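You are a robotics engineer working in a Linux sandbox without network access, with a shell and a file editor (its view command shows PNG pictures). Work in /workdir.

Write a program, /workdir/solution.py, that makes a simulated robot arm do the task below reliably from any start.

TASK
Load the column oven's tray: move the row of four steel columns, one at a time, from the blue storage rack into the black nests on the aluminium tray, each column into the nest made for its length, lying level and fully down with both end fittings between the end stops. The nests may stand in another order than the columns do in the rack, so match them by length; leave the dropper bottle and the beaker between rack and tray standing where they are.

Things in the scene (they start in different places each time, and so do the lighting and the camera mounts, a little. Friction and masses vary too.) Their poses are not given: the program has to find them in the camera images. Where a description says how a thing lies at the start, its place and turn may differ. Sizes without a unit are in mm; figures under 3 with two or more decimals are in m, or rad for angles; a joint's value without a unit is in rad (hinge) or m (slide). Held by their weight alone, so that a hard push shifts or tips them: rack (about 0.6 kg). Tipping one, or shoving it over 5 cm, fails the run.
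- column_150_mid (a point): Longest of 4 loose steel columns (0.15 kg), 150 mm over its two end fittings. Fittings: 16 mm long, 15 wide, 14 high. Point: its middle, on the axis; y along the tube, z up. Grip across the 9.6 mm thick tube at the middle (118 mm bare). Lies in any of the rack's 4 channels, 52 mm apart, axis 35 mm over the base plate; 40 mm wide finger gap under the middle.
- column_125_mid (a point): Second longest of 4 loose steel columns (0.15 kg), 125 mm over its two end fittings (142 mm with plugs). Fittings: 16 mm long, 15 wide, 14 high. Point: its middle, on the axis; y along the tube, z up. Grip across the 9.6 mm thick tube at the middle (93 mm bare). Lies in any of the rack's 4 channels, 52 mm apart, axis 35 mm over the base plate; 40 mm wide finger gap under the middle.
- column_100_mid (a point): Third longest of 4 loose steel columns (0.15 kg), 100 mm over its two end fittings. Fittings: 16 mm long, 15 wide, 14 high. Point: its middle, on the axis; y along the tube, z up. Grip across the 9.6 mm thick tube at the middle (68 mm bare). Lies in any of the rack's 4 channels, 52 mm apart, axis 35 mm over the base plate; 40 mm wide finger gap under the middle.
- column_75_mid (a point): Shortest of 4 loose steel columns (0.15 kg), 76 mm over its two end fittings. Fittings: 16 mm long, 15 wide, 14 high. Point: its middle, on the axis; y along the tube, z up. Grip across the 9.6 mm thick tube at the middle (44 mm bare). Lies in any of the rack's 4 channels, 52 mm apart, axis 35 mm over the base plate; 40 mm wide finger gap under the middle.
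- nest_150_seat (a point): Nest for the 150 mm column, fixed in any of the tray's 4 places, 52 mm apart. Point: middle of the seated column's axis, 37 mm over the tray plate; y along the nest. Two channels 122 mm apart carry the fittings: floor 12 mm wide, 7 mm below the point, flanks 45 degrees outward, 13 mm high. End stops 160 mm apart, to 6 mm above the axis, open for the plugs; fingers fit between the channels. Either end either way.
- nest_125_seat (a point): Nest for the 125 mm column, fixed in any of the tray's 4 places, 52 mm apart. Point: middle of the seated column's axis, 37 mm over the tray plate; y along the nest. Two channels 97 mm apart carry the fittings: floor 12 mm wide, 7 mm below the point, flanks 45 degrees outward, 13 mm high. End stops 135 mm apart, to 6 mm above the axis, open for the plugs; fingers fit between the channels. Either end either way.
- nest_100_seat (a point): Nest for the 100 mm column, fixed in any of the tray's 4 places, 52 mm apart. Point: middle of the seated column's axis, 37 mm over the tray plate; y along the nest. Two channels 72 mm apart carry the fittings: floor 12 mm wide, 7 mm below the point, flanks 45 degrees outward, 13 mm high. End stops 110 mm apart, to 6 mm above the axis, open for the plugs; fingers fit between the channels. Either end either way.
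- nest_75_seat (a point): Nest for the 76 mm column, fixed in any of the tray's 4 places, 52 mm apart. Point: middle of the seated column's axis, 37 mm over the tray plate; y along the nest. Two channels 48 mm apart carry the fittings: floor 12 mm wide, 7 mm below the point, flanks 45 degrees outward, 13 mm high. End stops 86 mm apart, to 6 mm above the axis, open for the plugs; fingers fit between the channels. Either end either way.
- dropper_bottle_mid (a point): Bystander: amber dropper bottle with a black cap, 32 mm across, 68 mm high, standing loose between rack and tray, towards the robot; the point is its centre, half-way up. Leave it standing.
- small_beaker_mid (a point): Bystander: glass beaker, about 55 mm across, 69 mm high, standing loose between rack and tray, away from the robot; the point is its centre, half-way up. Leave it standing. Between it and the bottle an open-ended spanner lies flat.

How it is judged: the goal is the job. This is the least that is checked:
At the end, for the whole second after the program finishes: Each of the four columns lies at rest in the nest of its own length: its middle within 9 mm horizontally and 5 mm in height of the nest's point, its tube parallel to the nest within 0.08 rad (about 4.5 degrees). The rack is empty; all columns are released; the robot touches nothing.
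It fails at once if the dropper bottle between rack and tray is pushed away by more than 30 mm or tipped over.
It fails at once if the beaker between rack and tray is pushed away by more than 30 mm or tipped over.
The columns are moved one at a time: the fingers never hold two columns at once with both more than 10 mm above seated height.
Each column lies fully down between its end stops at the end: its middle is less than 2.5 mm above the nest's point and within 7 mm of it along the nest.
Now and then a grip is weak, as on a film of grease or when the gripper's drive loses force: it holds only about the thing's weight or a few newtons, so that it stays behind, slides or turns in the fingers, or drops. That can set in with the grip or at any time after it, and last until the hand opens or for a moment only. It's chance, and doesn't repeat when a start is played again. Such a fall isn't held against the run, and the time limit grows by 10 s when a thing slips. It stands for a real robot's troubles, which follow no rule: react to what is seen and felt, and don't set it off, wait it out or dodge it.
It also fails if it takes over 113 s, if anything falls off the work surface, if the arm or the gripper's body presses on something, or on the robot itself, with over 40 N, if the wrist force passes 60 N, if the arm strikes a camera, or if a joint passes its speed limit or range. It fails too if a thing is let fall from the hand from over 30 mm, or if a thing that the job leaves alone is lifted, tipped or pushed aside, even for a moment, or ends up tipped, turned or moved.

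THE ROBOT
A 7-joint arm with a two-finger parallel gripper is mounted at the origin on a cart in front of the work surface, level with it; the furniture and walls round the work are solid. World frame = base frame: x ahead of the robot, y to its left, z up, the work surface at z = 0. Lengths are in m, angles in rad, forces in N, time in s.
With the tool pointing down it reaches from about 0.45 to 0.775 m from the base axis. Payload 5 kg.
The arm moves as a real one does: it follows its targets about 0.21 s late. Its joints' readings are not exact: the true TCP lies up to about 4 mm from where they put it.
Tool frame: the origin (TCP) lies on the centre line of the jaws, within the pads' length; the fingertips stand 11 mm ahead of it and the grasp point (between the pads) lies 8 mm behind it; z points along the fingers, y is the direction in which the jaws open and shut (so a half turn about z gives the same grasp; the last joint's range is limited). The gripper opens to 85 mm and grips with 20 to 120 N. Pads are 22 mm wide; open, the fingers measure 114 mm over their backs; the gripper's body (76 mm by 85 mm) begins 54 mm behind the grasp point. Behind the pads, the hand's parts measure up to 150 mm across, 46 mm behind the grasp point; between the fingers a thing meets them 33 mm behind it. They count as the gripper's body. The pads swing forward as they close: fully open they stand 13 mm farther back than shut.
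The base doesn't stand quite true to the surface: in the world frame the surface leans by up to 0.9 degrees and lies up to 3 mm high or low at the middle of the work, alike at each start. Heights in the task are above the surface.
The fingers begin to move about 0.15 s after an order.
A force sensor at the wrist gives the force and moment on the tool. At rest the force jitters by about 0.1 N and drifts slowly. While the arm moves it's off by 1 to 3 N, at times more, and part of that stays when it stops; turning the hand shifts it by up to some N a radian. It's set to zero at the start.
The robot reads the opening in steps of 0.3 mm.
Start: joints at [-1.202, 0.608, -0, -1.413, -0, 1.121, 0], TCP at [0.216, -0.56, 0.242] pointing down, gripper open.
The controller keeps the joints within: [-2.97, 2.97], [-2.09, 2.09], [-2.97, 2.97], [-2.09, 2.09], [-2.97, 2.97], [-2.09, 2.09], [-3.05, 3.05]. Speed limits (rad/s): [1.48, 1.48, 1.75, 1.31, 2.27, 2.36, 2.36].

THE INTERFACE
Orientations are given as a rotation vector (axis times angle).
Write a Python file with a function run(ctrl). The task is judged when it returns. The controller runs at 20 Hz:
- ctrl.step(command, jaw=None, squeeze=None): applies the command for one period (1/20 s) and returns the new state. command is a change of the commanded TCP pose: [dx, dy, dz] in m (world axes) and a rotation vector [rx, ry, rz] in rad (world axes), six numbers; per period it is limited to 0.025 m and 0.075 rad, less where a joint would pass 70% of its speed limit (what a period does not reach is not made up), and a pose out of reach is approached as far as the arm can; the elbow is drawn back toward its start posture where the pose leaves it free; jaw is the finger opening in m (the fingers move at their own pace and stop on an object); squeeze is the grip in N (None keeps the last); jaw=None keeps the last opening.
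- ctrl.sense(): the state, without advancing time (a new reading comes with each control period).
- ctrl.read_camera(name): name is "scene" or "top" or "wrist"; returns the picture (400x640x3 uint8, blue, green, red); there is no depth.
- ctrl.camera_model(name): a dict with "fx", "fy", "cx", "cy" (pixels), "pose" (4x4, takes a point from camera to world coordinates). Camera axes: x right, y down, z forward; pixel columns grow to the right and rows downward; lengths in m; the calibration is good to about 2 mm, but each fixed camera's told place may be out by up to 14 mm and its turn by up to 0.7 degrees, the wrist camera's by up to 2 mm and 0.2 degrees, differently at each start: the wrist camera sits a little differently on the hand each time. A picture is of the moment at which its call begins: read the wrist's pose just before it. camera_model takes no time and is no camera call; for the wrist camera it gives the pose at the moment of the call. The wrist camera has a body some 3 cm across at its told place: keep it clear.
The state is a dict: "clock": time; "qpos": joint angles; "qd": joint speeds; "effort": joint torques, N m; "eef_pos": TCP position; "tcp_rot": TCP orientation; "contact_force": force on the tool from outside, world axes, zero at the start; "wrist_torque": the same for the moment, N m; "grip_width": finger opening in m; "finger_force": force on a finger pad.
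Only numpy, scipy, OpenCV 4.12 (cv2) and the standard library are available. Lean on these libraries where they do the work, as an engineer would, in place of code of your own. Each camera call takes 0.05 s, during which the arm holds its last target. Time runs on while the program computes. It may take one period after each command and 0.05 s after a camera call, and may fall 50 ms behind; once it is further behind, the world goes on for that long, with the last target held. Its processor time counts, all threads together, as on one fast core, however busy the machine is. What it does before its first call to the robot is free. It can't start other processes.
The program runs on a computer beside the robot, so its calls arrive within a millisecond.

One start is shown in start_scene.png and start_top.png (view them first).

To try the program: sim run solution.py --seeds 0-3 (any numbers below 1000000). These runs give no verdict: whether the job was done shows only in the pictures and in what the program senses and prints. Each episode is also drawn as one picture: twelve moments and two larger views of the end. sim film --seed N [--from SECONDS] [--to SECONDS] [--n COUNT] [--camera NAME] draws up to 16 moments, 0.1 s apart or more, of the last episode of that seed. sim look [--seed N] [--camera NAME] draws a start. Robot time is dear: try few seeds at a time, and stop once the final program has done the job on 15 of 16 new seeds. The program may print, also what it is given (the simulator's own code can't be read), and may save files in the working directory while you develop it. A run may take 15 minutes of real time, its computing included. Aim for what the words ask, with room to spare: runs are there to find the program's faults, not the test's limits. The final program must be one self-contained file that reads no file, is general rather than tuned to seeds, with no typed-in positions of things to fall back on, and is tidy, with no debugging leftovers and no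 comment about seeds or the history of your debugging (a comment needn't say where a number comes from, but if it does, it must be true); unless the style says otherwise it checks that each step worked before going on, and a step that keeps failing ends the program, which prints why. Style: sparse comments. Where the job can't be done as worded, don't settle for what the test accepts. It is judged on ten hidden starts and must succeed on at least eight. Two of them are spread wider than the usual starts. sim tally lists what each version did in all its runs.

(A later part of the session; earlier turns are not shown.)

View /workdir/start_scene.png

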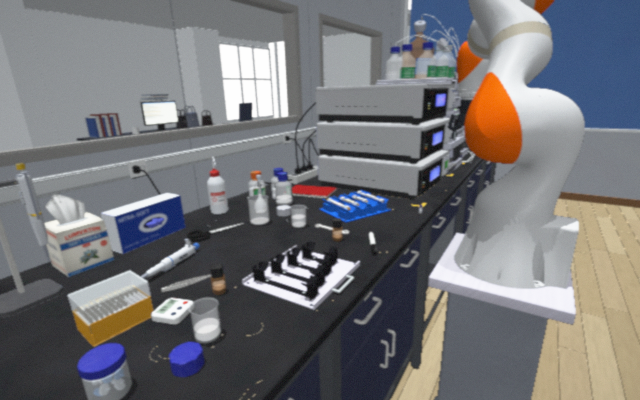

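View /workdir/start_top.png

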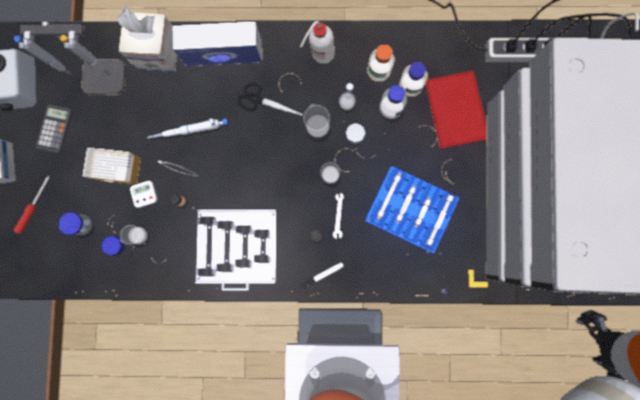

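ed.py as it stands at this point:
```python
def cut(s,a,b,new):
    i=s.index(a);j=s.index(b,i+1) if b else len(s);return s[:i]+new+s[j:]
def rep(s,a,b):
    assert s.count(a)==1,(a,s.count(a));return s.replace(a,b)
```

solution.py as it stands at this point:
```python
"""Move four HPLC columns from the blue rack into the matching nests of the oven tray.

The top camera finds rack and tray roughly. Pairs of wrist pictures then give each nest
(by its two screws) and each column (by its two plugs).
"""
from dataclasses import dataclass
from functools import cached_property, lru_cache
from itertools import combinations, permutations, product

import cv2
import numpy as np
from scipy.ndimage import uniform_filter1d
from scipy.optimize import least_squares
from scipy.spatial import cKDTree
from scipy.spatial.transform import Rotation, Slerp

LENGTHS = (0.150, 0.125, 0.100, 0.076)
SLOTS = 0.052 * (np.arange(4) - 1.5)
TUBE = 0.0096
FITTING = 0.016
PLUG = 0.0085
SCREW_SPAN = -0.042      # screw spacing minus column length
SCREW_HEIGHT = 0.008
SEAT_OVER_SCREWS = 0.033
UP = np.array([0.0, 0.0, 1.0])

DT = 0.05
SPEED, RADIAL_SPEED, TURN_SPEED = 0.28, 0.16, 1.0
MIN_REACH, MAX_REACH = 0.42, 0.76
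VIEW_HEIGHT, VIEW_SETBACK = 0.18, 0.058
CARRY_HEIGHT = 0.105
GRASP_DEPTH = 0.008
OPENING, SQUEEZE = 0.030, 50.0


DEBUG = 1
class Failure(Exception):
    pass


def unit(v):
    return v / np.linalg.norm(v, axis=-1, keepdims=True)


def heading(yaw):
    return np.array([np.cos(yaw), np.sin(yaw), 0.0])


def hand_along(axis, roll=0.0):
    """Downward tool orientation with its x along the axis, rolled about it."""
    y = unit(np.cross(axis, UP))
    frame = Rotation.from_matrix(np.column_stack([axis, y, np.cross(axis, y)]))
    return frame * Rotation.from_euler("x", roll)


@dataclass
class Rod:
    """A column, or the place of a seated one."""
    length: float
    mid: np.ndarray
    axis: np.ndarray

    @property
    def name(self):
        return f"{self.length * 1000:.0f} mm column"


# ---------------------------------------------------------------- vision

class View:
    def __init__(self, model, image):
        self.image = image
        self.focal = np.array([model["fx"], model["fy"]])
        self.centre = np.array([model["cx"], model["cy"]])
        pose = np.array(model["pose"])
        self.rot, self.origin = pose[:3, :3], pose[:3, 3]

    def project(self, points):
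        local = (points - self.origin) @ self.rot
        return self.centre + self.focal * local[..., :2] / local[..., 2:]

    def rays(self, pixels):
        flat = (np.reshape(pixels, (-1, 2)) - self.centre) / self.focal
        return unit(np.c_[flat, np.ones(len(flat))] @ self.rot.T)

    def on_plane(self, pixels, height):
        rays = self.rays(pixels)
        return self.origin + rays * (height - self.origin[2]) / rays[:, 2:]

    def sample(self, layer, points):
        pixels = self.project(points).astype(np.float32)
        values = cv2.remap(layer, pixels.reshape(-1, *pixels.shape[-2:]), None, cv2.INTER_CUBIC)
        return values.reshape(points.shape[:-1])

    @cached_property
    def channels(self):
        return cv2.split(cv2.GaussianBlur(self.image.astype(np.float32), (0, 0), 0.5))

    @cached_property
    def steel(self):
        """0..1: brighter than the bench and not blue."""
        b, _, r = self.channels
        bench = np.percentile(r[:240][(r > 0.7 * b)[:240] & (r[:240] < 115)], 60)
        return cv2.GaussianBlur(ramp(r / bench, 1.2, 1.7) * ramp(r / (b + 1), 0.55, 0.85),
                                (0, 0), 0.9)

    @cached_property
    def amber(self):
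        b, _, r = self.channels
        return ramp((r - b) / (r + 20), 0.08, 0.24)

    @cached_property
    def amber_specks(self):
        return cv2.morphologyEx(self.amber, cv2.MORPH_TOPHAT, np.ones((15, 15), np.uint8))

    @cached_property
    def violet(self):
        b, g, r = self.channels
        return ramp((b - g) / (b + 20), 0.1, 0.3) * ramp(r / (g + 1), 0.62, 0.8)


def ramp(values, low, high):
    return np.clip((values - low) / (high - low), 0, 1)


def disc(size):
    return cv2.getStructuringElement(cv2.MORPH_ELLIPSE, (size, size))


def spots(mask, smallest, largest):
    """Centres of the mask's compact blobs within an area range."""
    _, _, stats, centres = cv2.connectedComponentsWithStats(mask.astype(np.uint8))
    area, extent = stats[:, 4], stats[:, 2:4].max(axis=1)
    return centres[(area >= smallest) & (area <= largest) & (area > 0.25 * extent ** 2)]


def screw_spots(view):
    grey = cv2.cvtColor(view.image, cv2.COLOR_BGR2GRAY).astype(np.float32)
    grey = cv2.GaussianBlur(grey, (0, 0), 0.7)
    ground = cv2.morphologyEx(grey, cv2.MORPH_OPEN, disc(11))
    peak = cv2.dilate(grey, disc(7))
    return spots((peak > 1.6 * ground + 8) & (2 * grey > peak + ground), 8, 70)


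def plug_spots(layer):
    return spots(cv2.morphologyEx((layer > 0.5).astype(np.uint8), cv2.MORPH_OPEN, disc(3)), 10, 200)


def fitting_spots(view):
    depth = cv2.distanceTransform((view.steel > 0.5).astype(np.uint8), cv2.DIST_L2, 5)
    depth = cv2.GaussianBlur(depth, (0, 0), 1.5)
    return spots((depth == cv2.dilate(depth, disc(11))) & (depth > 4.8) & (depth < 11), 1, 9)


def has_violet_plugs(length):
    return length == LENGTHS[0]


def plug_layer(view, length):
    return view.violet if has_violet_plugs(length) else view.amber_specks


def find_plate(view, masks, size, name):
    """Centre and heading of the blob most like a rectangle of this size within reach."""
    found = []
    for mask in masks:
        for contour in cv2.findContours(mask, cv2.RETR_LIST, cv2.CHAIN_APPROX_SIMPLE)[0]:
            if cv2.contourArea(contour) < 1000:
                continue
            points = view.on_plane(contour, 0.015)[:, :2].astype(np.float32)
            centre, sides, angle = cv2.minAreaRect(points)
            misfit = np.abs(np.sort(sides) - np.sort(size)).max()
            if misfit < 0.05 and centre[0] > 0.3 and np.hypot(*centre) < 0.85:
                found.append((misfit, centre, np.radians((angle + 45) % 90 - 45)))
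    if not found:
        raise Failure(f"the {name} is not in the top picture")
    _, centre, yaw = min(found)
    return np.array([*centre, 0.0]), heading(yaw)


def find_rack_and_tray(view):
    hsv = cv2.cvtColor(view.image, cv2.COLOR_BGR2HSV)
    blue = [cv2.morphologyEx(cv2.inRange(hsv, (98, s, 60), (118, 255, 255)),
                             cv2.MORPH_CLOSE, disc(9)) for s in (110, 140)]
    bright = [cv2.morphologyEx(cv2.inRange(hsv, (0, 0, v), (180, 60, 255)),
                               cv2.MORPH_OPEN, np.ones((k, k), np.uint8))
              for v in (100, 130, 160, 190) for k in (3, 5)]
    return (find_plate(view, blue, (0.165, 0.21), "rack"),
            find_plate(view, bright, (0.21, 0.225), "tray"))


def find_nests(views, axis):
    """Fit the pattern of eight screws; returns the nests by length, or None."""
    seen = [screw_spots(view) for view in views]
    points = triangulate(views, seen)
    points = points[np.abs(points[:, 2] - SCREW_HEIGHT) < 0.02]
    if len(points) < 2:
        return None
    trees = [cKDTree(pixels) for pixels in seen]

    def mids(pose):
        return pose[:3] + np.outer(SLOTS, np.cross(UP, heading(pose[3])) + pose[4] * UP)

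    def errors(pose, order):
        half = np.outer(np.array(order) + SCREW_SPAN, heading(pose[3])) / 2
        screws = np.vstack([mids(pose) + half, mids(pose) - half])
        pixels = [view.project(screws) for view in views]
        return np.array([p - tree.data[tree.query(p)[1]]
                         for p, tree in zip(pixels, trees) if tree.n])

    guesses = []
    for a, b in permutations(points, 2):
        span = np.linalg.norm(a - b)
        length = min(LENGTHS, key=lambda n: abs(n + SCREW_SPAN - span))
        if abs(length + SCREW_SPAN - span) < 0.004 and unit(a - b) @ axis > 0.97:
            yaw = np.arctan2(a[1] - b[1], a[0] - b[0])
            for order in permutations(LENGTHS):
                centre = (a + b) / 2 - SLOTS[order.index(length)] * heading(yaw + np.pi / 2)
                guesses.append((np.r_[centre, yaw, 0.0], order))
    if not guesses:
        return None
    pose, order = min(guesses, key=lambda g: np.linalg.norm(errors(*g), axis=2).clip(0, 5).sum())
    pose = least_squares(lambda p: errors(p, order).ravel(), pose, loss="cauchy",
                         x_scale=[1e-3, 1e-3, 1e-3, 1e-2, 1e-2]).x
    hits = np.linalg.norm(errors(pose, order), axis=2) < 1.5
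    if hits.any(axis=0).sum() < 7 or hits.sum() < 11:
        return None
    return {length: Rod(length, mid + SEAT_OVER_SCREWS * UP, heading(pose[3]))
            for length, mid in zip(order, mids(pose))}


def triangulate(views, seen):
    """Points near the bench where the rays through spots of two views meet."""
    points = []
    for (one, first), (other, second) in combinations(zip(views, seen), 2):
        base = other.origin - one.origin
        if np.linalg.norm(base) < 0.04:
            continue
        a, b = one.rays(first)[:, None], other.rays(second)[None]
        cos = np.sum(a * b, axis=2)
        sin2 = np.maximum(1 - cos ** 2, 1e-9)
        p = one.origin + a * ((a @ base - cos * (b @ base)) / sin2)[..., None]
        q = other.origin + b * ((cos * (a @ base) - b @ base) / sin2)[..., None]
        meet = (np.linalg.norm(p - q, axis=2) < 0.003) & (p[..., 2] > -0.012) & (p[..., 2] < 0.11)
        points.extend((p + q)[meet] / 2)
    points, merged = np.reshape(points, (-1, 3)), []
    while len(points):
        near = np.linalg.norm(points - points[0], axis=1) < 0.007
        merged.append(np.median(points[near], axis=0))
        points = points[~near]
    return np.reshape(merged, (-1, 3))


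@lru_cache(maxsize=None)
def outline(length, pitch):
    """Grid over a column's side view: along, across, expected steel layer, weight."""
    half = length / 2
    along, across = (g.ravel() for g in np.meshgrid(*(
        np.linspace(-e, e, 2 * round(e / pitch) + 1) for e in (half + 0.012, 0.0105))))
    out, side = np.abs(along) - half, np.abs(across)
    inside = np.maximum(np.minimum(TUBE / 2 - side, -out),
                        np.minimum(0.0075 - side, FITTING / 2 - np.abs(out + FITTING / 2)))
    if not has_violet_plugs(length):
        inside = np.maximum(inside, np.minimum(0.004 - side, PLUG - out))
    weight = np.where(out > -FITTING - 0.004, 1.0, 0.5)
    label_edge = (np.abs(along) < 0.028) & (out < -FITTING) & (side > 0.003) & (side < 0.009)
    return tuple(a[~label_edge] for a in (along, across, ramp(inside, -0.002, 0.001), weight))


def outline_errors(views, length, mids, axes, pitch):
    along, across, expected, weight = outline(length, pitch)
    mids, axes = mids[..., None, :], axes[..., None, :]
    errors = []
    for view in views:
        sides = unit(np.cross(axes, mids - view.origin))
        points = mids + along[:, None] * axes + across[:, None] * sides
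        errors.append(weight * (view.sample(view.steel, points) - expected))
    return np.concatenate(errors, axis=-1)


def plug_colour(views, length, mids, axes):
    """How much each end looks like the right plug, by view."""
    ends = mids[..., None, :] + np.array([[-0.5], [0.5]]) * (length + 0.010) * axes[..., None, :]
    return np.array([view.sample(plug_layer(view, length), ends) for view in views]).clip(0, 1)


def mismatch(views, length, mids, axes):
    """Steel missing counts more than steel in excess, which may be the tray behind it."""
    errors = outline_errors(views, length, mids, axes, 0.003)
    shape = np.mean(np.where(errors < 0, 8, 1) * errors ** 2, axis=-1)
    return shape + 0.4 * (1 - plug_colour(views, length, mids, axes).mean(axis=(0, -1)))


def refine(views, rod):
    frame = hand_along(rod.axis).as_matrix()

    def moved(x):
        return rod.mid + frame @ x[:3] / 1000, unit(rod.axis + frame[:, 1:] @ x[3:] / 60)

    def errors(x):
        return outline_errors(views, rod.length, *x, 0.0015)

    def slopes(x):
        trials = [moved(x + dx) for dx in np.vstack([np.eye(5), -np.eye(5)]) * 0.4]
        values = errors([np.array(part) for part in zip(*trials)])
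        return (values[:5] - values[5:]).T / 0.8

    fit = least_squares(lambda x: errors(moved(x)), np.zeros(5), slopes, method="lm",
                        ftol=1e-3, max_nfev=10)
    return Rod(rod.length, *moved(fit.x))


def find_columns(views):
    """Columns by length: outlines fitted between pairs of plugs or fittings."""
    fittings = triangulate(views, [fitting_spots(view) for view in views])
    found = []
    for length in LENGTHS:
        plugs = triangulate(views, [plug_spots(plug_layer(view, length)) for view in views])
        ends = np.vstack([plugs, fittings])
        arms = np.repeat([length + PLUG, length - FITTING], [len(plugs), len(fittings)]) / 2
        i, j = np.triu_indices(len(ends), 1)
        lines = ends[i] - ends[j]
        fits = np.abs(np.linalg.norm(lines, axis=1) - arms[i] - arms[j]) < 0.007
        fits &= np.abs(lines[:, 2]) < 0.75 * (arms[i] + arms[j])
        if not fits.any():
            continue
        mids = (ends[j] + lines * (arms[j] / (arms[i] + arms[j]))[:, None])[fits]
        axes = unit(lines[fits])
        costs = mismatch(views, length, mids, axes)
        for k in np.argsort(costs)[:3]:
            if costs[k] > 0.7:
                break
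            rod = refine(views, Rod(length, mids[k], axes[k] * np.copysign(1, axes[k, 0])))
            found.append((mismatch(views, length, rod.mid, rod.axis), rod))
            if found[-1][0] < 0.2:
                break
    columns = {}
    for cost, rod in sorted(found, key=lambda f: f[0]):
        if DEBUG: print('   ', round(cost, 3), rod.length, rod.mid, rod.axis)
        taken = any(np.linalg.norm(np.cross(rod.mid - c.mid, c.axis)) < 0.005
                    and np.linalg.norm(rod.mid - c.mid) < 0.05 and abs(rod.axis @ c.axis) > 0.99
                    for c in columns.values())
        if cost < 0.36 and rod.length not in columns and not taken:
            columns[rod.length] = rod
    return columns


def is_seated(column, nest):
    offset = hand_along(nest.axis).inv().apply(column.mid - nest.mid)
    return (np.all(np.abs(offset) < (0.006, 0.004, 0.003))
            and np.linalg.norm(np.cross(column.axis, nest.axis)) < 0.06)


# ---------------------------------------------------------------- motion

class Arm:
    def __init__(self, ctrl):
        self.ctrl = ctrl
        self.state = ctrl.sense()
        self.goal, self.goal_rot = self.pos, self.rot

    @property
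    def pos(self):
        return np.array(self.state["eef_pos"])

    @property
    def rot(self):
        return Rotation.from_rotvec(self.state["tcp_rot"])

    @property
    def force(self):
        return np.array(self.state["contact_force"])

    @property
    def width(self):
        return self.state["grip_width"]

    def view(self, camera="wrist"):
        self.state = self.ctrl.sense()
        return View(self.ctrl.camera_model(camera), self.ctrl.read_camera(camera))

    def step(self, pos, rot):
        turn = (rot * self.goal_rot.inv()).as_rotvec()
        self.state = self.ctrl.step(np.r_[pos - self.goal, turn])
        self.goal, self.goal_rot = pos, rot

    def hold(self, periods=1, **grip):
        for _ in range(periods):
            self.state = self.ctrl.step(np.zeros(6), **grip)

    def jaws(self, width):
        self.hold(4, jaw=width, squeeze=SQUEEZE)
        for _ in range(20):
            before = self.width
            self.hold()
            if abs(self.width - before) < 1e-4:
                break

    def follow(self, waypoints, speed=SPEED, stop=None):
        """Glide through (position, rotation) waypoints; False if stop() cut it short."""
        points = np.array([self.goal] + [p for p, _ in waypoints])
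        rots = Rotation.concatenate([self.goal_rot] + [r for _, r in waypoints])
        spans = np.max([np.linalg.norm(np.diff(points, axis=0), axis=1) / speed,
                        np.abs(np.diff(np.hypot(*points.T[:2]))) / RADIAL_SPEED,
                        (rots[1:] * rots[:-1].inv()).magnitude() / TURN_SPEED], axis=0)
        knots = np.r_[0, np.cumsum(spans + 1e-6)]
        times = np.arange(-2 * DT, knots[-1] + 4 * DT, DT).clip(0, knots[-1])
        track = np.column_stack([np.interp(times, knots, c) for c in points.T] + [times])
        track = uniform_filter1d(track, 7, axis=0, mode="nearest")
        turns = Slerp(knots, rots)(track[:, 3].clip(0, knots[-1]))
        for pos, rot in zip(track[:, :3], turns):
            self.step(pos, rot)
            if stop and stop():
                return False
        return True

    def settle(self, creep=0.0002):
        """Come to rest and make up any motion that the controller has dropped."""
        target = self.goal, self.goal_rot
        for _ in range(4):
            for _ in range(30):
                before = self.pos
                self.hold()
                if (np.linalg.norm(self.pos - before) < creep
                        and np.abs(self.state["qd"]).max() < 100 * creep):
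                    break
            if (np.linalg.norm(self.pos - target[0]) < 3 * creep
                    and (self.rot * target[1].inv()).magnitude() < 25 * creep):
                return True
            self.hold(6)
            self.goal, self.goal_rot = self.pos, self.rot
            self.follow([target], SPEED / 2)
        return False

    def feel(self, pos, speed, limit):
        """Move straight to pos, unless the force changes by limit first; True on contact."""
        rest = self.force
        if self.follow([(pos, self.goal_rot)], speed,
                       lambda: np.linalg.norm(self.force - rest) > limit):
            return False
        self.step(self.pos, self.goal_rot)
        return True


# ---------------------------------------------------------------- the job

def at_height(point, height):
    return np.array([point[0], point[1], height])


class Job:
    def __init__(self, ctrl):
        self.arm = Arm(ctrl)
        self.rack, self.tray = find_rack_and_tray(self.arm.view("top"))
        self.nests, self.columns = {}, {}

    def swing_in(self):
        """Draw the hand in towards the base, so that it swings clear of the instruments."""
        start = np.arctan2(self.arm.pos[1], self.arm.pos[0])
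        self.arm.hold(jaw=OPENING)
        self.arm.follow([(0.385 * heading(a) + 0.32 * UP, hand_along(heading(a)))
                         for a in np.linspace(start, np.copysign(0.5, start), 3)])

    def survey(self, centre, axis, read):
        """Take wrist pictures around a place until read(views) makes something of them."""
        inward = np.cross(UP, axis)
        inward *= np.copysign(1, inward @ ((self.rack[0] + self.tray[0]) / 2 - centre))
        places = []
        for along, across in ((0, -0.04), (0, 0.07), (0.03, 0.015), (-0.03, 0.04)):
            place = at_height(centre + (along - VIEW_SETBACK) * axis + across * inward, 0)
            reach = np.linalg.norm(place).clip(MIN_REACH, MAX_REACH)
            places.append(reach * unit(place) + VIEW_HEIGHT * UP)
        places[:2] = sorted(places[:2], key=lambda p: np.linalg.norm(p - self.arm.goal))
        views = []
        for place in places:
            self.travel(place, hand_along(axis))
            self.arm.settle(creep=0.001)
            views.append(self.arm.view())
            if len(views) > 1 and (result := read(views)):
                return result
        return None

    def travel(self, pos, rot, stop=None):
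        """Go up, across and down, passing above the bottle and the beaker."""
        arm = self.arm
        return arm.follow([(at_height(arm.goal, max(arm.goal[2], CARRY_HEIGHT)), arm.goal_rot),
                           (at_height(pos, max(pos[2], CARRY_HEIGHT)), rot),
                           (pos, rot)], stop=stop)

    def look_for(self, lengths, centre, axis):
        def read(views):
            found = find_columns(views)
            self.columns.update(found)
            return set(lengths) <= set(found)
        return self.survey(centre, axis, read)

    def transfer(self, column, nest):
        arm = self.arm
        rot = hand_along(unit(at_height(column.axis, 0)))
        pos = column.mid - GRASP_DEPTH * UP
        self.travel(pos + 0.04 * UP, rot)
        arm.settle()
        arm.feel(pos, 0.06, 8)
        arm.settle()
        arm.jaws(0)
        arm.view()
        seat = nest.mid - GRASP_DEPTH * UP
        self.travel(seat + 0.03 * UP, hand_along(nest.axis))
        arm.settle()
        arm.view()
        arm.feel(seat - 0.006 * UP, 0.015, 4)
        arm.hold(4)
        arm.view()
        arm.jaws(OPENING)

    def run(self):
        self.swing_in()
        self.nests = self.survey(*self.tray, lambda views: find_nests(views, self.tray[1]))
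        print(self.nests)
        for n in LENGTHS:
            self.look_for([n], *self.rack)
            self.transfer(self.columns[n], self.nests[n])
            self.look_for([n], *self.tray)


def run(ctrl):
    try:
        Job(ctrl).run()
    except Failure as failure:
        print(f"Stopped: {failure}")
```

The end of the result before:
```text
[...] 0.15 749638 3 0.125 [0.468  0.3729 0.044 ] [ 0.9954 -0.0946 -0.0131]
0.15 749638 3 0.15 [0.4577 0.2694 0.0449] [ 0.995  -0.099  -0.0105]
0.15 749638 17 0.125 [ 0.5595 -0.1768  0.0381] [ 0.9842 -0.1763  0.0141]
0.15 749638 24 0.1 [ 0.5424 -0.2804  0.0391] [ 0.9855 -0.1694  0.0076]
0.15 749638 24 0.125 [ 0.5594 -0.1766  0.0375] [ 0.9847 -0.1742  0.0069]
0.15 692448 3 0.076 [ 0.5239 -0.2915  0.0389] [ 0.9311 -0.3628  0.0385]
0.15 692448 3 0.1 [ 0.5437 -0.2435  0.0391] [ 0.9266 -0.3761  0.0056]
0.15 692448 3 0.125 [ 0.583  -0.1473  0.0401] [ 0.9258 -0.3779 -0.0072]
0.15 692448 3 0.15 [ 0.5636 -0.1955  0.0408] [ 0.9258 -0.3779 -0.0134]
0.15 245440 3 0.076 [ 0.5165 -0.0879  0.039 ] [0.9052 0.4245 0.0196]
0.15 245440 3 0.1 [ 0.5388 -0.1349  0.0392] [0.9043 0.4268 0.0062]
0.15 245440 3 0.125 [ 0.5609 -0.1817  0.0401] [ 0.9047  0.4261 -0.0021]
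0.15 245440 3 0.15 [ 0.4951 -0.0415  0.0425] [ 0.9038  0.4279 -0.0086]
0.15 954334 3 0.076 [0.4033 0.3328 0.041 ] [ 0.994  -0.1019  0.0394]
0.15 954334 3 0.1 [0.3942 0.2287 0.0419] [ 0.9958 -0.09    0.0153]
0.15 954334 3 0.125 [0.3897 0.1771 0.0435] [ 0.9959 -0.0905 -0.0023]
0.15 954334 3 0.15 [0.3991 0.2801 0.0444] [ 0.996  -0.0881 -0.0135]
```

```bash
cd /workdir; cat > e3.py <<'E'
from ed import *
s=open('solution.py').read()
s=cut(s,"SCREW_SPAN =","DEBUG",'''SCREW_SPAN = -0.042       # screw spacing minus column length
SCREW_HEIGHT = 0.008
SEAT_HEIGHT = 0.040       # a column's axis over the bench, in a nest or in the rack
UP = np.array([0.0, 0.0, 1.0])

DT = 0.05
SPEED, RADIAL_SPEED, TURN_SPEED = 0.30, 0.16, 1.0
MIN_REACH, MAX_REACH = 0.42, 0.78
SHOULDER, WRIST_TO_TCP = 0.36 * UP, 0.288
WRIST_MIN_Y = -0.275      # keeps the arm's wrist clear of the instruments on the right
VIEW_HEIGHT, VIEW_SETBACK = 0.18, 0.058
CARRY_HEIGHT = 0.105
FINGERTIP = 0.011
OPENING, SQUEEZE = 0.030, 50.0
TRIES = 5
TIME_LIMIT, TIME_PER_SLIP = 113.0, 10.0


''')
s=rep(s,"mid + SEAT_OVER_SCREWS * UP","mid + (SEAT_HEIGHT - SCREW_HEIGHT) * UP")
s=rep(s,"1.0, 0.5)","1.0, tube_weight)")
s=rep(s,"def outline(length, pitch)","def outline(length, spacing, tube_weight)")
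s=rep(s,"e / pitch","e / spacing")
s=rep(s,"mids, axes, pitch):","mids, axes, spacing, tube_weight):")
s=rep(s,"= outline(length, pitch)","= outline(length, spacing, tube_weight)")
s=rep(s,"axes, 0.003)","axes, 0.003, 0.5)")
s=rep(s,"*x, 0.0015)","*x, 0.0015, 0.15)")
s=rep(s,"import dataclass","import dataclass, replace")
s=cut(s,"    @property\n    def name","# -----",'''    def local(self, points):
        """Along, across and height relative to the middle."""
        across = unit(np.cross(UP, self.axis))
        frame = np.column_stack([self.axis, across, np.cross(self.axis, across)])
        return np.moveaxis((points - self.mid) @ frame, -1, 0)

    def covers(self, points, half_length, half_width):
        along, across, _ = self.local(points)
        return (np.abs(along) < half_length) & (np.abs(across) < half_width)

    def levelled(self):
        return replace(self, axis=unit(at_height(self.axis, 0)))


def at_height(point, height):
    return np.array([point[0], point[1], height])


def label(length):
    return f"the {length * 1000:.0f} mm column"


def rests_in(column, seat, end_play):
    along, across, height = seat.local(column.mid)
    return (abs(along) < end_play and abs(across) < 0.005 and -0.005 < height < 0.0028
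            and np.linalg.norm(np.cross(column.axis, seat.axis)) < 0.075)


def middle_of(rods):
    """The middle and heading of a row of four columns or nests."""
    axis = unit(at_height(sum(rod.length * rod.axis for rod in rods), 0))
    return Rod(0, np.mean([rod.mid for rod in rods], axis=0), axis)


''')
s=rep(s,'"""A column, or the place of a seated one."""','"""A middle and an axis: of a column, a seat, the rack or the tray."""')
s=rep(s,"return np.array([*centre, 0.0]), heading(yaw)","return Rod(0, at_height(centre, SEAT_HEIGHT), heading(yaw))")
s=cut(s,"def is_seated","# -----",'''# ---------------------------------------------------------------- grasps

@dataclass(frozen=True)
class Grasp:
    shift: float      # along the tube from its middle
    bite: float       # how far the fingertips reach past the tube's axis
    opening: float
    roll: float       # about the tube
    pitch: float      # about the jaw direction

    def pose(self, rod):
        rot = hand_along(rod.axis, self.roll) * Rotation.from_euler("y", self.pitch)
        return rod.mid + self.shift * rod.axis + (self.bite - FINGERTIP) * rot.apply(UP), rot


def wrist_at(pos, rot):
    return pos - WRIST_TO_TCP * rot.apply(UP)


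def roll_needed(rod):
    """The least lean of the hand that keeps the wrist within its limit."""
    rolls = np.arange(0, -0.45, -0.02)
    return next((roll for roll in rolls
                 if wrist_at(rod.mid, hand_along(rod.axis, roll))[1] > WRIST_MIN_Y), rolls[-1])


@lru_cache(maxsize=None)
def hand_points(opening):
    """Points on the underside of the hand in the tool frame, the pads' travel included."""
    half = opening / 2
    layers = ((FINGERTIP, 0.011, TUBE / 2, half + 0.008), (0.0, 0.011, half, half + 0.012),
              (-0.012, 0.011, half, half + 0.016), (-0.026, 0.016, half, half + 0.026),
              (-0.040, 0.020, 0.0, half + 0.040), (-0.054, 0.020, 0.0, 0.070),
              (-0.062, 0.038, 0.0, 0.043))
    return np.array([(x, side * y, z) for z, width, inner, outer in layers
                     for x in np.linspace(-width, width, 7)
                     for y in np.linspace(inner, outer, 7) for side in (-1, 1)])


class Relief:
    """Height map, in 1 mm cells, of what stands around a column."""
    HALF = 0.12

    def __init__(self, centre, bench):
        steps = np.arange(-self.HALF, self.HALF, 0.001)
        x, y = np.meshgrid(centre[0] + steps, centre[1] + steps, indexing="ij")
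        self.grid = np.dstack([x, y, np.full_like(x, bench)])
        self.height = self.grid[..., 2].copy()

    def add(self, where, height):
        self.height = np.where(where, np.maximum(self.height, height), self.height)

    def add_channel(self, seat, inner, outer):
        along, across, _ = np.abs(seat.local(self.grid))
        self.add((along > inner) & (along < outer) & (across < 0.022),
                 seat.mid[2] + np.clip(across - 0.013, -0.007, 0.007))

    def add_column(self, column):
        along, across, _ = column.levelled().local(self.grid)
        along = along / np.linalg.norm(column.axis[:2])
        radius = np.where(np.abs(along) > column.length / 2 - FITTING, 0.008, TUBE / 2)
        self.add((np.abs(along) < column.length / 2 + PLUG) & (np.abs(across) < radius),
                 column.mid[2] + along * column.axis[2] + radius)

    def add_bystanders(self, views, open_bench):
        """Whatever stands out from the bench in every view, bulky and well above it."""
        solid = open_bench.copy()
        for view in views:
            solid &= view.sample(np.maximum(view.steel, view.amber), self.grid + 0.025 * UP) > 0.4
        solid = cv2.morphologyEx(solid.astype(np.uint8), cv2.MORPH_OPEN, disc(19))
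        self.add(cv2.dilate(solid, disc(15)) > 0, self.grid[..., 2] + 0.072)

    @cached_property
    def grown(self):
        return np.array([cv2.dilate(self.height.astype(np.float32), disc(n)) for n in (3, 7, 11)])

    def overlap(self, points):
        """How deep the points reach into the relief, grown sideways by 1, 3 and 5 mm."""
        cells = np.rint((points - self.grid[0, 0])[:, :2] * 1000).astype(int)
        i, j = cells.clip(0, len(self.grid) - 1).T
        return np.maximum(self.grown[:, i, j] + 0.001 - points[:, 2], 0).max(axis=1)


def plan_grasp(column, relief, best_roll, failed):
    """The grasp closest to a full central one that has room, and whether room is tight."""
    room = column.length / 2 - 0.033
    slope = np.arcsin(column.axis[2])
    options = [Grasp(*o) for o in product(
        [shift for shift in 0.005 * np.arange(-8, 9) if abs(shift) < room + 1e-6],
        (0.019, 0.012, 0.005), (OPENING, 0.019),
        best_roll + np.array([0, 0.25, -0.25, 0.5, -0.5]), {0.0, slope / 2})]

    def drawback(g):
        return (100 * abs(g.shift) + 100 * (0.019 - g.bite) + 60 * (OPENING - g.opening)
                + 5 * abs(g.roll - best_roll) + 20 * abs(g.pitch)
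                + sum(3 for f in failed if abs(f.shift - g.shift) < 0.008 and f.roll == g.roll))

    best, least = None, np.inf
    for grasp in sorted(options, key=drawback):
        if drawback(grasp) >= least:
            break
        pos, rot = grasp.pose(column)
        wrist = wrist_at(pos, rot)
        if (wrist[1] < WRIST_MIN_Y - 0.01
                or not MIN_REACH - 0.005 < np.linalg.norm(wrist - SHOULDER) < MAX_REACH + 0.02):
            continue
        overlap = relief.overlap(pos + rot.apply(hand_points(grasp.opening)))
        cost = drawback(grasp) + 1500 * overlap[0] + overlap[1:].clip(0, 0.004) @ (1000, 500)
        if cost < least:
            best, least = (grasp, overlap.any() or grasp.bite < 0.019), cost
    if least > 25:
        raise Failure(f"there is no room to grip {label(column.length)}")
    return best


''')
s=rep(s,'''    def view(self, camera''','''    def holding(self):
        return 0.003 < self.width < TUBE + 0.003

    def firm(self):
        return self.holding() and self.state["finger_force"] > SQUEEZE / 2

    def view(self, camera''')
s=cut(s,"    def feel(","def run(ctrl)",'''    def feel(self, pos, speed, limit, rot=None):
        """Move to pos, unless the force changes by limit first; returns the contact's moment."""
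        start, force, torque = self.goal, self.force, np.array(self.state["wrist_torque"])

        def touching():
            return np.linalg.norm(self.force - force) > limit

        self.follow([(pos, self.goal_rot if rot is None else rot)], speed, touching)
        if not touching():
            self.hold()
        if not touching():
            return None
        moment = self.state["wrist_torque"] - torque
        contact, rot, back = self.pos, self.rot, unit(start - pos)
        self.step(contact + 0.002 * back, rot)
        self.step(contact + 0.0005 * back, rot)
        return moment


# ---------------------------------------------------------------- the job

class Job:
    def __init__(self, ctrl):
        self.arm = Arm(ctrl)
        self.rack, self.tray = find_rack_and_tray(self.arm.view("top"))
        self.nests, self.columns, self.channels, self.views = {}, {}, [], []
        self.seated = set()
        self.failed = {length: [] for length in LENGTHS}
        self.deadline = TIME_LIMIT

    def say(self, text):
        print(f"{self.arm.state['clock']:5.1f} s: {text}")

    def swing_in(self):
        """Draw the hand in towards the base, so that it swings clear of the instruments."""
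        start = np.arctan2(self.arm.pos[1], self.arm.pos[0])
        self.arm.hold(jaw=OPENING)
        self.arm.follow([(0.385 * heading(a) + 0.32 * UP, hand_along(heading(a)))
                         for a in np.linspace(start, np.copysign(0.5, start), 3)])

    def travel(self, pos, rot, stop=None):
        """Go up, across and down, passing above the bottle and the beaker."""
        arm = self.arm
        return arm.follow([(at_height(arm.goal, max(arm.goal[2], CARRY_HEIGHT)), arm.goal_rot),
                           (at_height(pos, max(pos[2], CARRY_HEIGHT)), rot),
                           (pos, rot)], stop=stop)

    def survey(self, site, read):
        """Take wrist pictures around a site until read(views) makes something of them."""
        axis = site.levelled().axis
        inward = np.cross(UP, axis)
        inward *= np.copysign(1, inward @ ((self.rack.mid + self.tray.mid) / 2 - site.mid))
        places = []
        for along, across in ((0, -0.04), (0, 0.07), (-0.025, 0.015)):
            place = at_height(site.mid + (along - VIEW_SETBACK) * axis + across * inward, 0)
            place = np.linalg.norm(place).clip(MIN_REACH, MAX_REACH - 0.02) * unit(place)
            places.append(place + VIEW_HEIGHT * UP)
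        places = np.array(places)
        places[:, 1] += max(0, WRIST_MIN_Y - places[:, 1].min())
        places[:2] = sorted(places[:2].copy(), key=lambda p: np.linalg.norm(p - self.arm.goal))
        self.views = []
        for place in places:
            self.travel(place, hand_along(axis))
            self.arm.settle(creep=0.001)
            self.views.append(self.arm.view())
            if len(self.views) > 1 and (result := read(self.views)):
                return result
        return None

    def look_for(self, lengths, site):
        """Note every column seen at the site; True if these are among them."""
        expected = set(lengths) | (self.seated if site is self.tray else set())
        seen = {}

        def read(views):
            seen.update({n: column for n, column in find_columns(views).items()
                         if n in lengths or site.covers(column.mid, 0.12, 0.14)})
            return expected <= set(seen)

        self.survey(site, read)
        self.columns.update(seen)
        self.seated -= expected | set(seen)
        self.seated |= {n for n in seen if rests_in(seen[n], self.nests[n], 0.0065)}
        return set(lengths) <= set(seen)

    def in_rack(self, column):
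        return any(rests_in(column, replace(channel, mid=channel.mid + rise * UP), 0.012)
                   for channel in self.channels for rise in (0, 0.002))

    def locate(self, length):
        """Find a column, starting where it was last known to be."""
        last = self.columns[length]
        sites = [site for site in (self.rack, self.tray) if site.covers(last.mid, 0.05, 0.11)]
        between = replace(self.tray, mid=(self.rack.mid + self.tray.mid) / 2)
        others = [replace(between, mid=last.mid + d * between.axis) for d in (0, -0.07, 0.07)]
        others += sorted((between, self.rack, self.tray),
                         key=lambda site: np.linalg.norm(site.mid - last.mid))
        for site in sites + others:
            if self.look_for([length], site):
                if length not in self.seated and not self.in_rack(self.columns[length]):
                    self.look_for([length], self.columns[length])
                return self.columns[length]
            if self.arm.state["clock"] > self.deadline - 7:
                break
        raise Failure(f"{label(length)} cannot be found")

    def relief_around(self, column):
        line = (self.tray.mid - self.rack.mid)
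        share = (column.mid - self.rack.mid) @ line / (line @ line)
        lowest = column.mid[2] - abs(column.axis[2]) * column.length / 2 - 0.007
        relief = Relief(column.mid, min(self.rack.mid[2] + share * line[2] - SEAT_HEIGHT, lowest))
        rack = self.rack.covers(relief.grid, 0.090, 0.108)
        tray = self.tray.covers(relief.grid, 0.107, 0.114)
        rims = ((tray | self.tray.covers(relief.grid, 0.132, 0.038))
                & ~self.tray.covers(relief.grid, 0.100, 0.114))
        relief.add(rack, min(self.rack.mid[2] - 0.035, lowest))
        relief.add(tray, min(self.tray.mid[2] - 0.037, lowest))
        relief.add(rims, self.tray.mid[2] - 0.020)
        for channel in self.channels:
            relief.add_channel(channel, 0.020, 0.082)
        for nest in self.nests.values():
            relief.add_channel(nest, nest.length / 2 - 0.018, nest.length / 2 + 0.009)
        for other in self.columns.values():
            if other.length != column.length:
                relief.add_column(other)
        relief.add_bystanders(self.views, ~self.rack.covers(relief.grid, 0.09, 0.108)
                              & ~self.tray.covers(relief.grid, 0.11, 0.117))
        return relief

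    def held_plug(self, length, nominal):
        """Where the plug beside the camera lies in the jaws' plane, in the tool frame."""
        view = self.arm.view()
        pos, rot = self.arm.pos, self.arm.rot
        layer = view.violet if has_violet_plugs(length) else view.amber
        pixels = spots(cv2.morphologyEx((layer > 0.8).astype(np.uint8), cv2.MORPH_OPEN, disc(7)),
                       100, 700)
        away = np.abs(pixels - view.project(pos + rot.apply(nominal))) @ (1 / 15, 1 / 45)
        if not len(pixels) or away.min() > 1:
            return None
        origin, ray = rot.inv().apply([view.origin - pos, view.rays(pixels[away.argmin()])[0]])
        return origin - ray * origin[1] / ray[1]

    def grip(self, column, grasp, tight):
        arm = self.arm
        pos, rot = grasp.pose(column)
        ahead = rot.apply(UP)
        arm.hold(jaw=grasp.opening)
        self.travel(pos - (0.05 if tight else 0.04) * ahead, rot)
        if not arm.settle(creep=0.0005):
            return False
        if tight:
            touch = arm.feel(pos - (grasp.bite + 0.006) * ahead, 0.02, 5)
            if touch is None:
                touch = arm.feel(pos + 0.002 * ahead, 0.008, 4)
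        else:
            touch = arm.feel(pos, 0.05 if self.in_rack(column) else 0.02, 6)
        if touch is not None:
            if (pos - arm.goal) @ ahead > grasp.bite - 0.001:
                return False
            arm.step(arm.goal - 0.0008 * ahead, rot)
        arm.hold(2)
        arm.jaws(0)
        return arm.holding()

    def lift(self, speed):
        """Raise the column straight out of its place; False if it snags or the grip gives."""
        arm = self.arm
        rest = arm.force[2]
        return arm.follow([(arm.goal + 0.03 * UP, arm.goal_rot)], speed,
                          lambda: not arm.firm() or arm.force[2] < min(rest, 0) - 12)

    def set_down(self, pos, length, doubt):
        """Lower until the column bears, which may be up to doubt above pos, and let go."""
        arm = self.arm
        stages = ([(doubt, 0.06), (-0.004, 0.008)] if doubt
                  else [(0.0035, 0.014), (-0.004, 0.004)])
        moment = None
        for height, speed in stages:
            if moment is None and arm.holding() and arm.goal[2] > pos[2] + height + 0.001:
                moment = arm.feel(pos + height * UP, speed, 3 + 50 * speed)
        early = arm.goal[2] - pos[2]
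        if moment is not None and early > 0.005:
            # One end may have landed first: swing the other down about it.
            jaw, lever = arm.goal_rot.apply([0, 1, 0]), (length - FITTING) / 2
            angle = np.copysign(min(early / lever, 0.3), moment @ jaw)
            end = arm.goal + np.sign(angle) * lever * arm.goal_rot.apply([1, 0, 0])
            turn = Rotation.from_rotvec(angle * jaw)
            arm.hold(3)
            arm.feel(end + turn.apply(arm.goal - end), 0.006, 4, turn * arm.goal_rot)
        arm.jaws(OPENING)

    def transfer(self, column):
        """One try at bringing a column to its nest; the next look tells how it went."""
        arm, length = self.arm, column.length
        nest, racked = self.nests[length], self.in_rack(column)
        if racked or abs(column.axis[2]) < 0.04:
            column = column.levelled()
        grasp, tight = plan_grasp(column, self.relief_around(column),
                                  min(roll_needed(column), roll_needed(nest)), self.failed[length])
        if DEBUG: print(column, grasp, tight, racked)
        if not self.grip(column, grasp, tight):
            self.say(f"no grip on {label(length)}")
            self.failed[length].append(grasp)
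            arm.jaws(grasp.opening)
            arm.follow([(arm.goal - 0.03 * arm.goal_rot.apply(UP), arm.goal_rot)], 0.1)
            return
        nominal = np.array([(length + PLUG) / 2 - grasp.shift, 0, FINGERTIP - grasp.bite])
        before, start = self.held_plug(length, nominal), arm.goal
        if not self.lift(0.07 if racked else 0.03):
            self.say(f"{label(length)} did not come up firmly")
            if arm.firm():
                self.failed[length].append(grasp)
            else:
                self.deadline += TIME_PER_SLIP
            arm.step(arm.pos, arm.goal_rot)
            arm.hold(3)
            if arm.holding():
                arm.feel(start - 0.0005 * UP, 0.012, 4)
            arm.jaws(grasp.opening)
            arm.follow([(arm.goal - 0.03 * arm.goal_rot.apply(UP), arm.goal_rot)], 0.1)
            return

        firmness = []

        def lost():
            firmness.append(arm.firm())
            return not arm.holding()

        pos, rot = replace(grasp, roll=roll_needed(nest), pitch=0.0).pose(nest)
        if self.travel(at_height(pos, CARRY_HEIGHT + 0.019 - grasp.bite), rot, lost):
            after = self.held_plug(length, nominal)
            unseen = before is None or after is None
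            slide, _, sink = np.zeros(3) if unseen else after - before
            if DEBUG: print('plug', nominal, before, after, all(firmness))
            doubt = 0.0
            if abs(slide) > 0.002 or abs(sink) > 0.006 or not all(firmness) or not racked:
                pos = pos - np.clip(slide, -0.007, 0.007) * nest.axis
                doubt = grasp.bite + 0.003 + abs(sink) + abs(grasp.pitch) * length / 2
            hover = pos + min(max(doubt, 0.022), 0.065) * UP
            if arm.follow([(hover, rot)], 0.15, lost):
                arm.settle(creep=0.0005)
                self.set_down(pos, length, doubt)
                self.columns[length] = nest
                return
        self.say(f"{label(length)} slipped out of the fingers")
        self.deadline += TIME_PER_SLIP
        self.columns[length] = replace(nest, mid=arm.pos)
        arm.hold(4, jaw=OPENING)

    def priority(self, length):
        """Strays first, from the top; then whichever means least carrying over other columns."""
        column, way = self.columns[length], self.tray.mid - self.rack.mid
        waiting = set(LENGTHS) - self.seated - {length}
        if not self.in_rack(column):
            blocked = any(self.nests[length].covers(self.columns[n].mid, 0.1, 0.03) for n in waiting)
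            return 0, blocked - column.mid[2]
        return 1, sum(int((self.columns[n].mid - column.mid) @ way > 0)
                      + int((self.nests[n].mid - self.nests[length].mid) @ way > 0) for n in waiting)

    def run(self):
        self.swing_in()
        self.nests = self.survey(self.tray, lambda views: find_nests(views, self.tray.axis))
        if not self.nests:
            raise Failure("the nests cannot be made out")
        self.tray = middle_of(self.nests.values())
        if not any(self.look_for(LENGTHS, replace(self.rack, mid=self.rack.mid + d * self.rack.axis))
                   for d in (0, 0.02)):
            raise Failure("the rack does not show all four columns")
        self.rack = middle_of(self.columns.values())
        self.channels = [replace(self.rack, mid=self.rack.mid + slot * np.cross(UP, self.rack.axis))
                         for slot in SLOTS]
        tries, just_seen = dict.fromkeys(LENGTHS, 0), LENGTHS
        while waiting := [n for n in LENGTHS if n not in self.seated]:
            length = min(waiting, key=self.priority)
            if length in just_seen:
                if tries[length] == TRIES:
                    raise Failure(f"{label(length)} is not seated after {TRIES} tries")
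                tries[length] += 1
                self.transfer(self.columns[length])
            if self.arm.state["clock"] > self.deadline - 4.5:
                self.travel(at_height(self.arm.goal, CARRY_HEIGHT), self.arm.goal_rot)
                raise Failure("no time is left to check the columns")
            self.locate(length)
            just_seen = [length]
            if length in self.seated:
                self.say(f"{label(length)} is seated")
        self.say("all four columns are in their nests")
        if DEBUG: print([self.nests[n].local(self.columns[n].mid) * 1000 for n in LENGTHS])


''')
s=rep(s,"if DEBUG: print('   ', round","if DEBUG and .2 < cost < .5: print('   ', round")
open('solution.py','w').write(s)
E
python3 e3.py; python3 -c "
import solution as S,numpy as np
r=S.Rod(.1,np.array([.53,-.33,.04]),S.heading(-.16));k=S.roll_needed(r);print(k,S.wrist_at(*S.Grasp(0,.019,.03,k,0).pose(r)),S.Grasp(0,.019,.03,k,0).pose(r)[0])
r=S.Rod(.1,np.array([.53,0,.04]),S.unit(np.array([1,0,.3])));print(S.Grasp(0,.019,.03,0,np.arcsin(r.axis[2])).pose(r)[1].apply(S.UP))
"; cat solution.py wrap.txt > dev.py; time sim run dev.py --seeds 23,3
```

```text
-0.2 [ 0.53886246 -0.2750831   0.31441864] [ 0.52974679 -0.33156905  0.03215947]
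[ 0.55045872  0.         -0.83486239]
seed 23: ran (87.47 s, 0.22 s of it while the program computed)
  peaks (forces smoothed over 0.04 s; joint_speed as a share of its limit): {'wrist_N': 13.06, 'joint_speed': 0.45}
  printed:
    Rod(length=0.1, mid=array([0.4523, 0.2178, 0.0434]), axis=array([ 0.9952, -0.0984,  0.    ])) Grasp(shift=np.float64(0.0), bite=0.019, opening=0.03, roll=np.float64(-0.02), pitch=0.0) False True
    plug [ 0.0543  0.     -0.008 ] [0.0536 0.     0.0007] [0.0539 0.     0.0008] True
     21.5 s: the 100 mm column is seated
        0.417 0.1 [0.454  0.3751 0.0424] [ 0.9953 -0.0973 -0.0025]
        0.419 0.1 [0.454  0.3752 0.0421] [ 0.9953 -0.0961 -0.007 ]
    Rod(length=0.15, mid=array([0.4578, 0.2695, 0.0452]), axis=array([ 0.995 , -0.0996,  0.    ])) Grasp(shift=np.float64(0.0), bite=0.019, opening=0.03, roll=np.float64(0.0), pitch=0.0) False True
     27.9 s: the 150 mm column did not come up firmly
    Rod(length=0.15, mid=array([0.4576, 0.2678, 0.0455]), axis=array([ 0.9948, -0.1019,  0.    ])) Grasp(shift=np.float64(0.0), bite=0.019, opening=0.03, roll=np.float64(0.0), pitch=0.0) False True
     35.0 s: the 150 mm column did not come up firmly
    Rod(length=0.15, mid=array([0.4576, 0.2669, 0.0453]), axis=array([ 0.995, -0.1  ,  0.   ])) Grasp(shift=np.float64(0.0), bite=0.019, opening=0.03, roll=np.float64(0.0), pitch=0.0) False True
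    plug [ 0.0793  0.     -0.008 ] [0.0801 0.     0.0019] [0.0802 0.     0.0094] False
     52.5 s: the 150 mm column is seated
    Rod(length=0.076, mid=array([0.4624, 0.3198, 0.042 ]), axis=array([ 0.9945, -0.1043,  0.    ])) Grasp(shift=np.float64(0.0), bite=0.019, opening=0.03, roll=np.float64(-0.2), pitch=0.0) False True
    plug [ 0.0422  0.     -0.008 ] [ 0.0401  0.     -0.0014] [ 0.0398 -0.      0.0003] True
     69.8 s: the 76 mm column is seated
        0.443 0.076 [0.4928 0.3699 0.0436] [ 0.9951 -0.0989 -0.0055]
        0.443 0.076 [0.4928 0.3699 0.0435] [ 0.9951 -0.099  -0.005 ]
    Rod(length=0.125, mid=array([0.4681, 0.372 , 0.0443]), axis=array([ 0.9954, -0.0956,  0.    ])) Grasp(shift=np.float64(0.0), bite=0.019, opening=0.03, roll=np.float64(0.0), pitch=0.0) False True
    plug [ 0.0668  0.     -0.008 ] [ 0.0667  0.     -0.0021] [ 0.0668  0.     -0.0048] True
     86.0 s: the 125 mm column is seated
     86.0 s: all four columns are in their nests
    [array([-1.215 , -0.9473, -2.3673]), array([-1.0446, -0.7264, -1.1201]), array([-0.8046, -1.458 , -0.4128]), array([-1.9068, -0.9771,  0.0881])]
    d/r_749638.pkl
seed 3: ran (103.47 s, 0.72 s of it while the program computed)
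  peaks (forces smoothed over 0.04 s; joint_speed as a share of its limit): {'wrist_N': 14.62, 'joint_speed': 0.53}
  printed:
    Rod(length=0.1, mid=array([ 0.5143, -0.0804,  0.0394]), axis=array([0.9078, 0.4195, 0.    ])) Grasp(shift=np.float64(0.0), bite=0.019, opening=0.03, roll=np.float64(0.0), pitch=0.0) False True
    plug [ 0.0543  0.     -0.008 ] [ 0.0539  0.     -0.0035] [ 0.0538  0.     -0.0015] True
     23.9 s: the 100 mm column is seated
    Rod(length=0.125, mid=array([ 0.5363, -0.1275,  0.0404]), axis=array([0.9071, 0.4209, 0.    ])) Grasp(shift=np.float64(0.0), bite=0.019, opening=0.03, roll=np.float64(0.0), pitch=0.0) False True
    plug [ 0.0668  0.     -0.008 ] [ 0.0675  0.     -0.0015] [ 0.0671  0.     -0.    ] True
     39.4 s: the 125 mm column is seated
    Rod(length=0.076, mid=array([ 0.5582, -0.1747,  0.0382]), axis=array([0.905 , 0.4254, 0.    ])) Grasp(shift=np.float64(0.0), bite=0.019, opening=0.03, roll=np.float64(0.0), pitch=0.0) False True
    plug [ 0.0422  0.     -0.008 ] [ 0.0416  0.     -0.004 ] [ 0.0418  0.     -0.0036] True
        0.201 0.076 [0.413  0.2761 0.0411] [ 0.9766 -0.1988  0.0819]
        0.202 0.076 [0.413  0.2761 0.041 ] [ 0.9764 -0.1987  0.0843]
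        0.203 0.076 [0.413  0.2761 0.0411] [ 0.976  -0.1985  0.0891]
    Rod(length=0.076, mid=array([0.413 , 0.2762, 0.0408]), axis=array([ 0.9754, -0.2046,  0.0819])) Grasp(shift=np.float64(0.0), bite=0.019, opening=0.03, roll=np.float64(0.0), pitch=0.0) False False
    plug [ 0.0422  0.     -0.008 ] [ 0.0432  0.     -0.0073] [ 0.0421  0.     -0.0026] True
        0.2 0.076 [0.4138 0.2758 0.0412] [ 0.9798 -0.1857  0.0738]
        0.201 0.076 [0.4138 0.2758 0.0411] [ 0.9798 -0.1855  0.0747]
        0.201 0.076 [0.4137 0.2758 0.0411] [ 0.9799 -0.1857  0.0735]
     71.1 s: the 76 mm column is seated
        0.5 0.125 [0.3739 0.0284 0.0467] [ 0.5443 -0.7212  0.4284]
    Rod(length=0.15, mid=array([ 0.5798, -0.2214,  0.0402]), axis=array([0.9075, 0.42  , 0.    ])) Grasp(shift=np.float64(0.0), bite=0.019, opening=0.03, roll=np.float64(0.0), pitch=0.0) False True
     78.0 s: the 150 mm column did not come up firmly
    Rod(length=0.15, mid=array([ 0.5799, -0.2215,  0.0402]), axis=array([0.9083, 0.4182, 0.    ])) Grasp(shift=np.float64(0.0), bite=0.019, opening=0.03, roll=np.float64(0.0), pitch=0.0) False True
    plug [ 0.0793  0.     -0.008 ] [ 0.0811  0.     -0.0019] [0.0816 0.     0.002 ] True
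     94.8 s: the 150 mm column is seated
     98.4 s: the 76 mm column is seated
    100.4 s: the 100 mm column is seated
    102.0 s: the 76 mm column is seated
    102.0 s: all four columns are in their nests
    [array([ 0.6232, -2.0022, -1.9418]), array([ 0.2916, -1.2828, -0.1492]), array([-0.0312, -0.476 , -1.5224]), array([ 1.1771, -1.4572, -1.362 ])]
    d/r_855542.pkl
seed 3 drawn, picture: /workdir/pics/film_9_3.png
seed 23 drawn, picture: /workdir/pics/film_9_23.png
2 run

real	3m32.234s
user	0m0.050s
sys	0m0.016s
```

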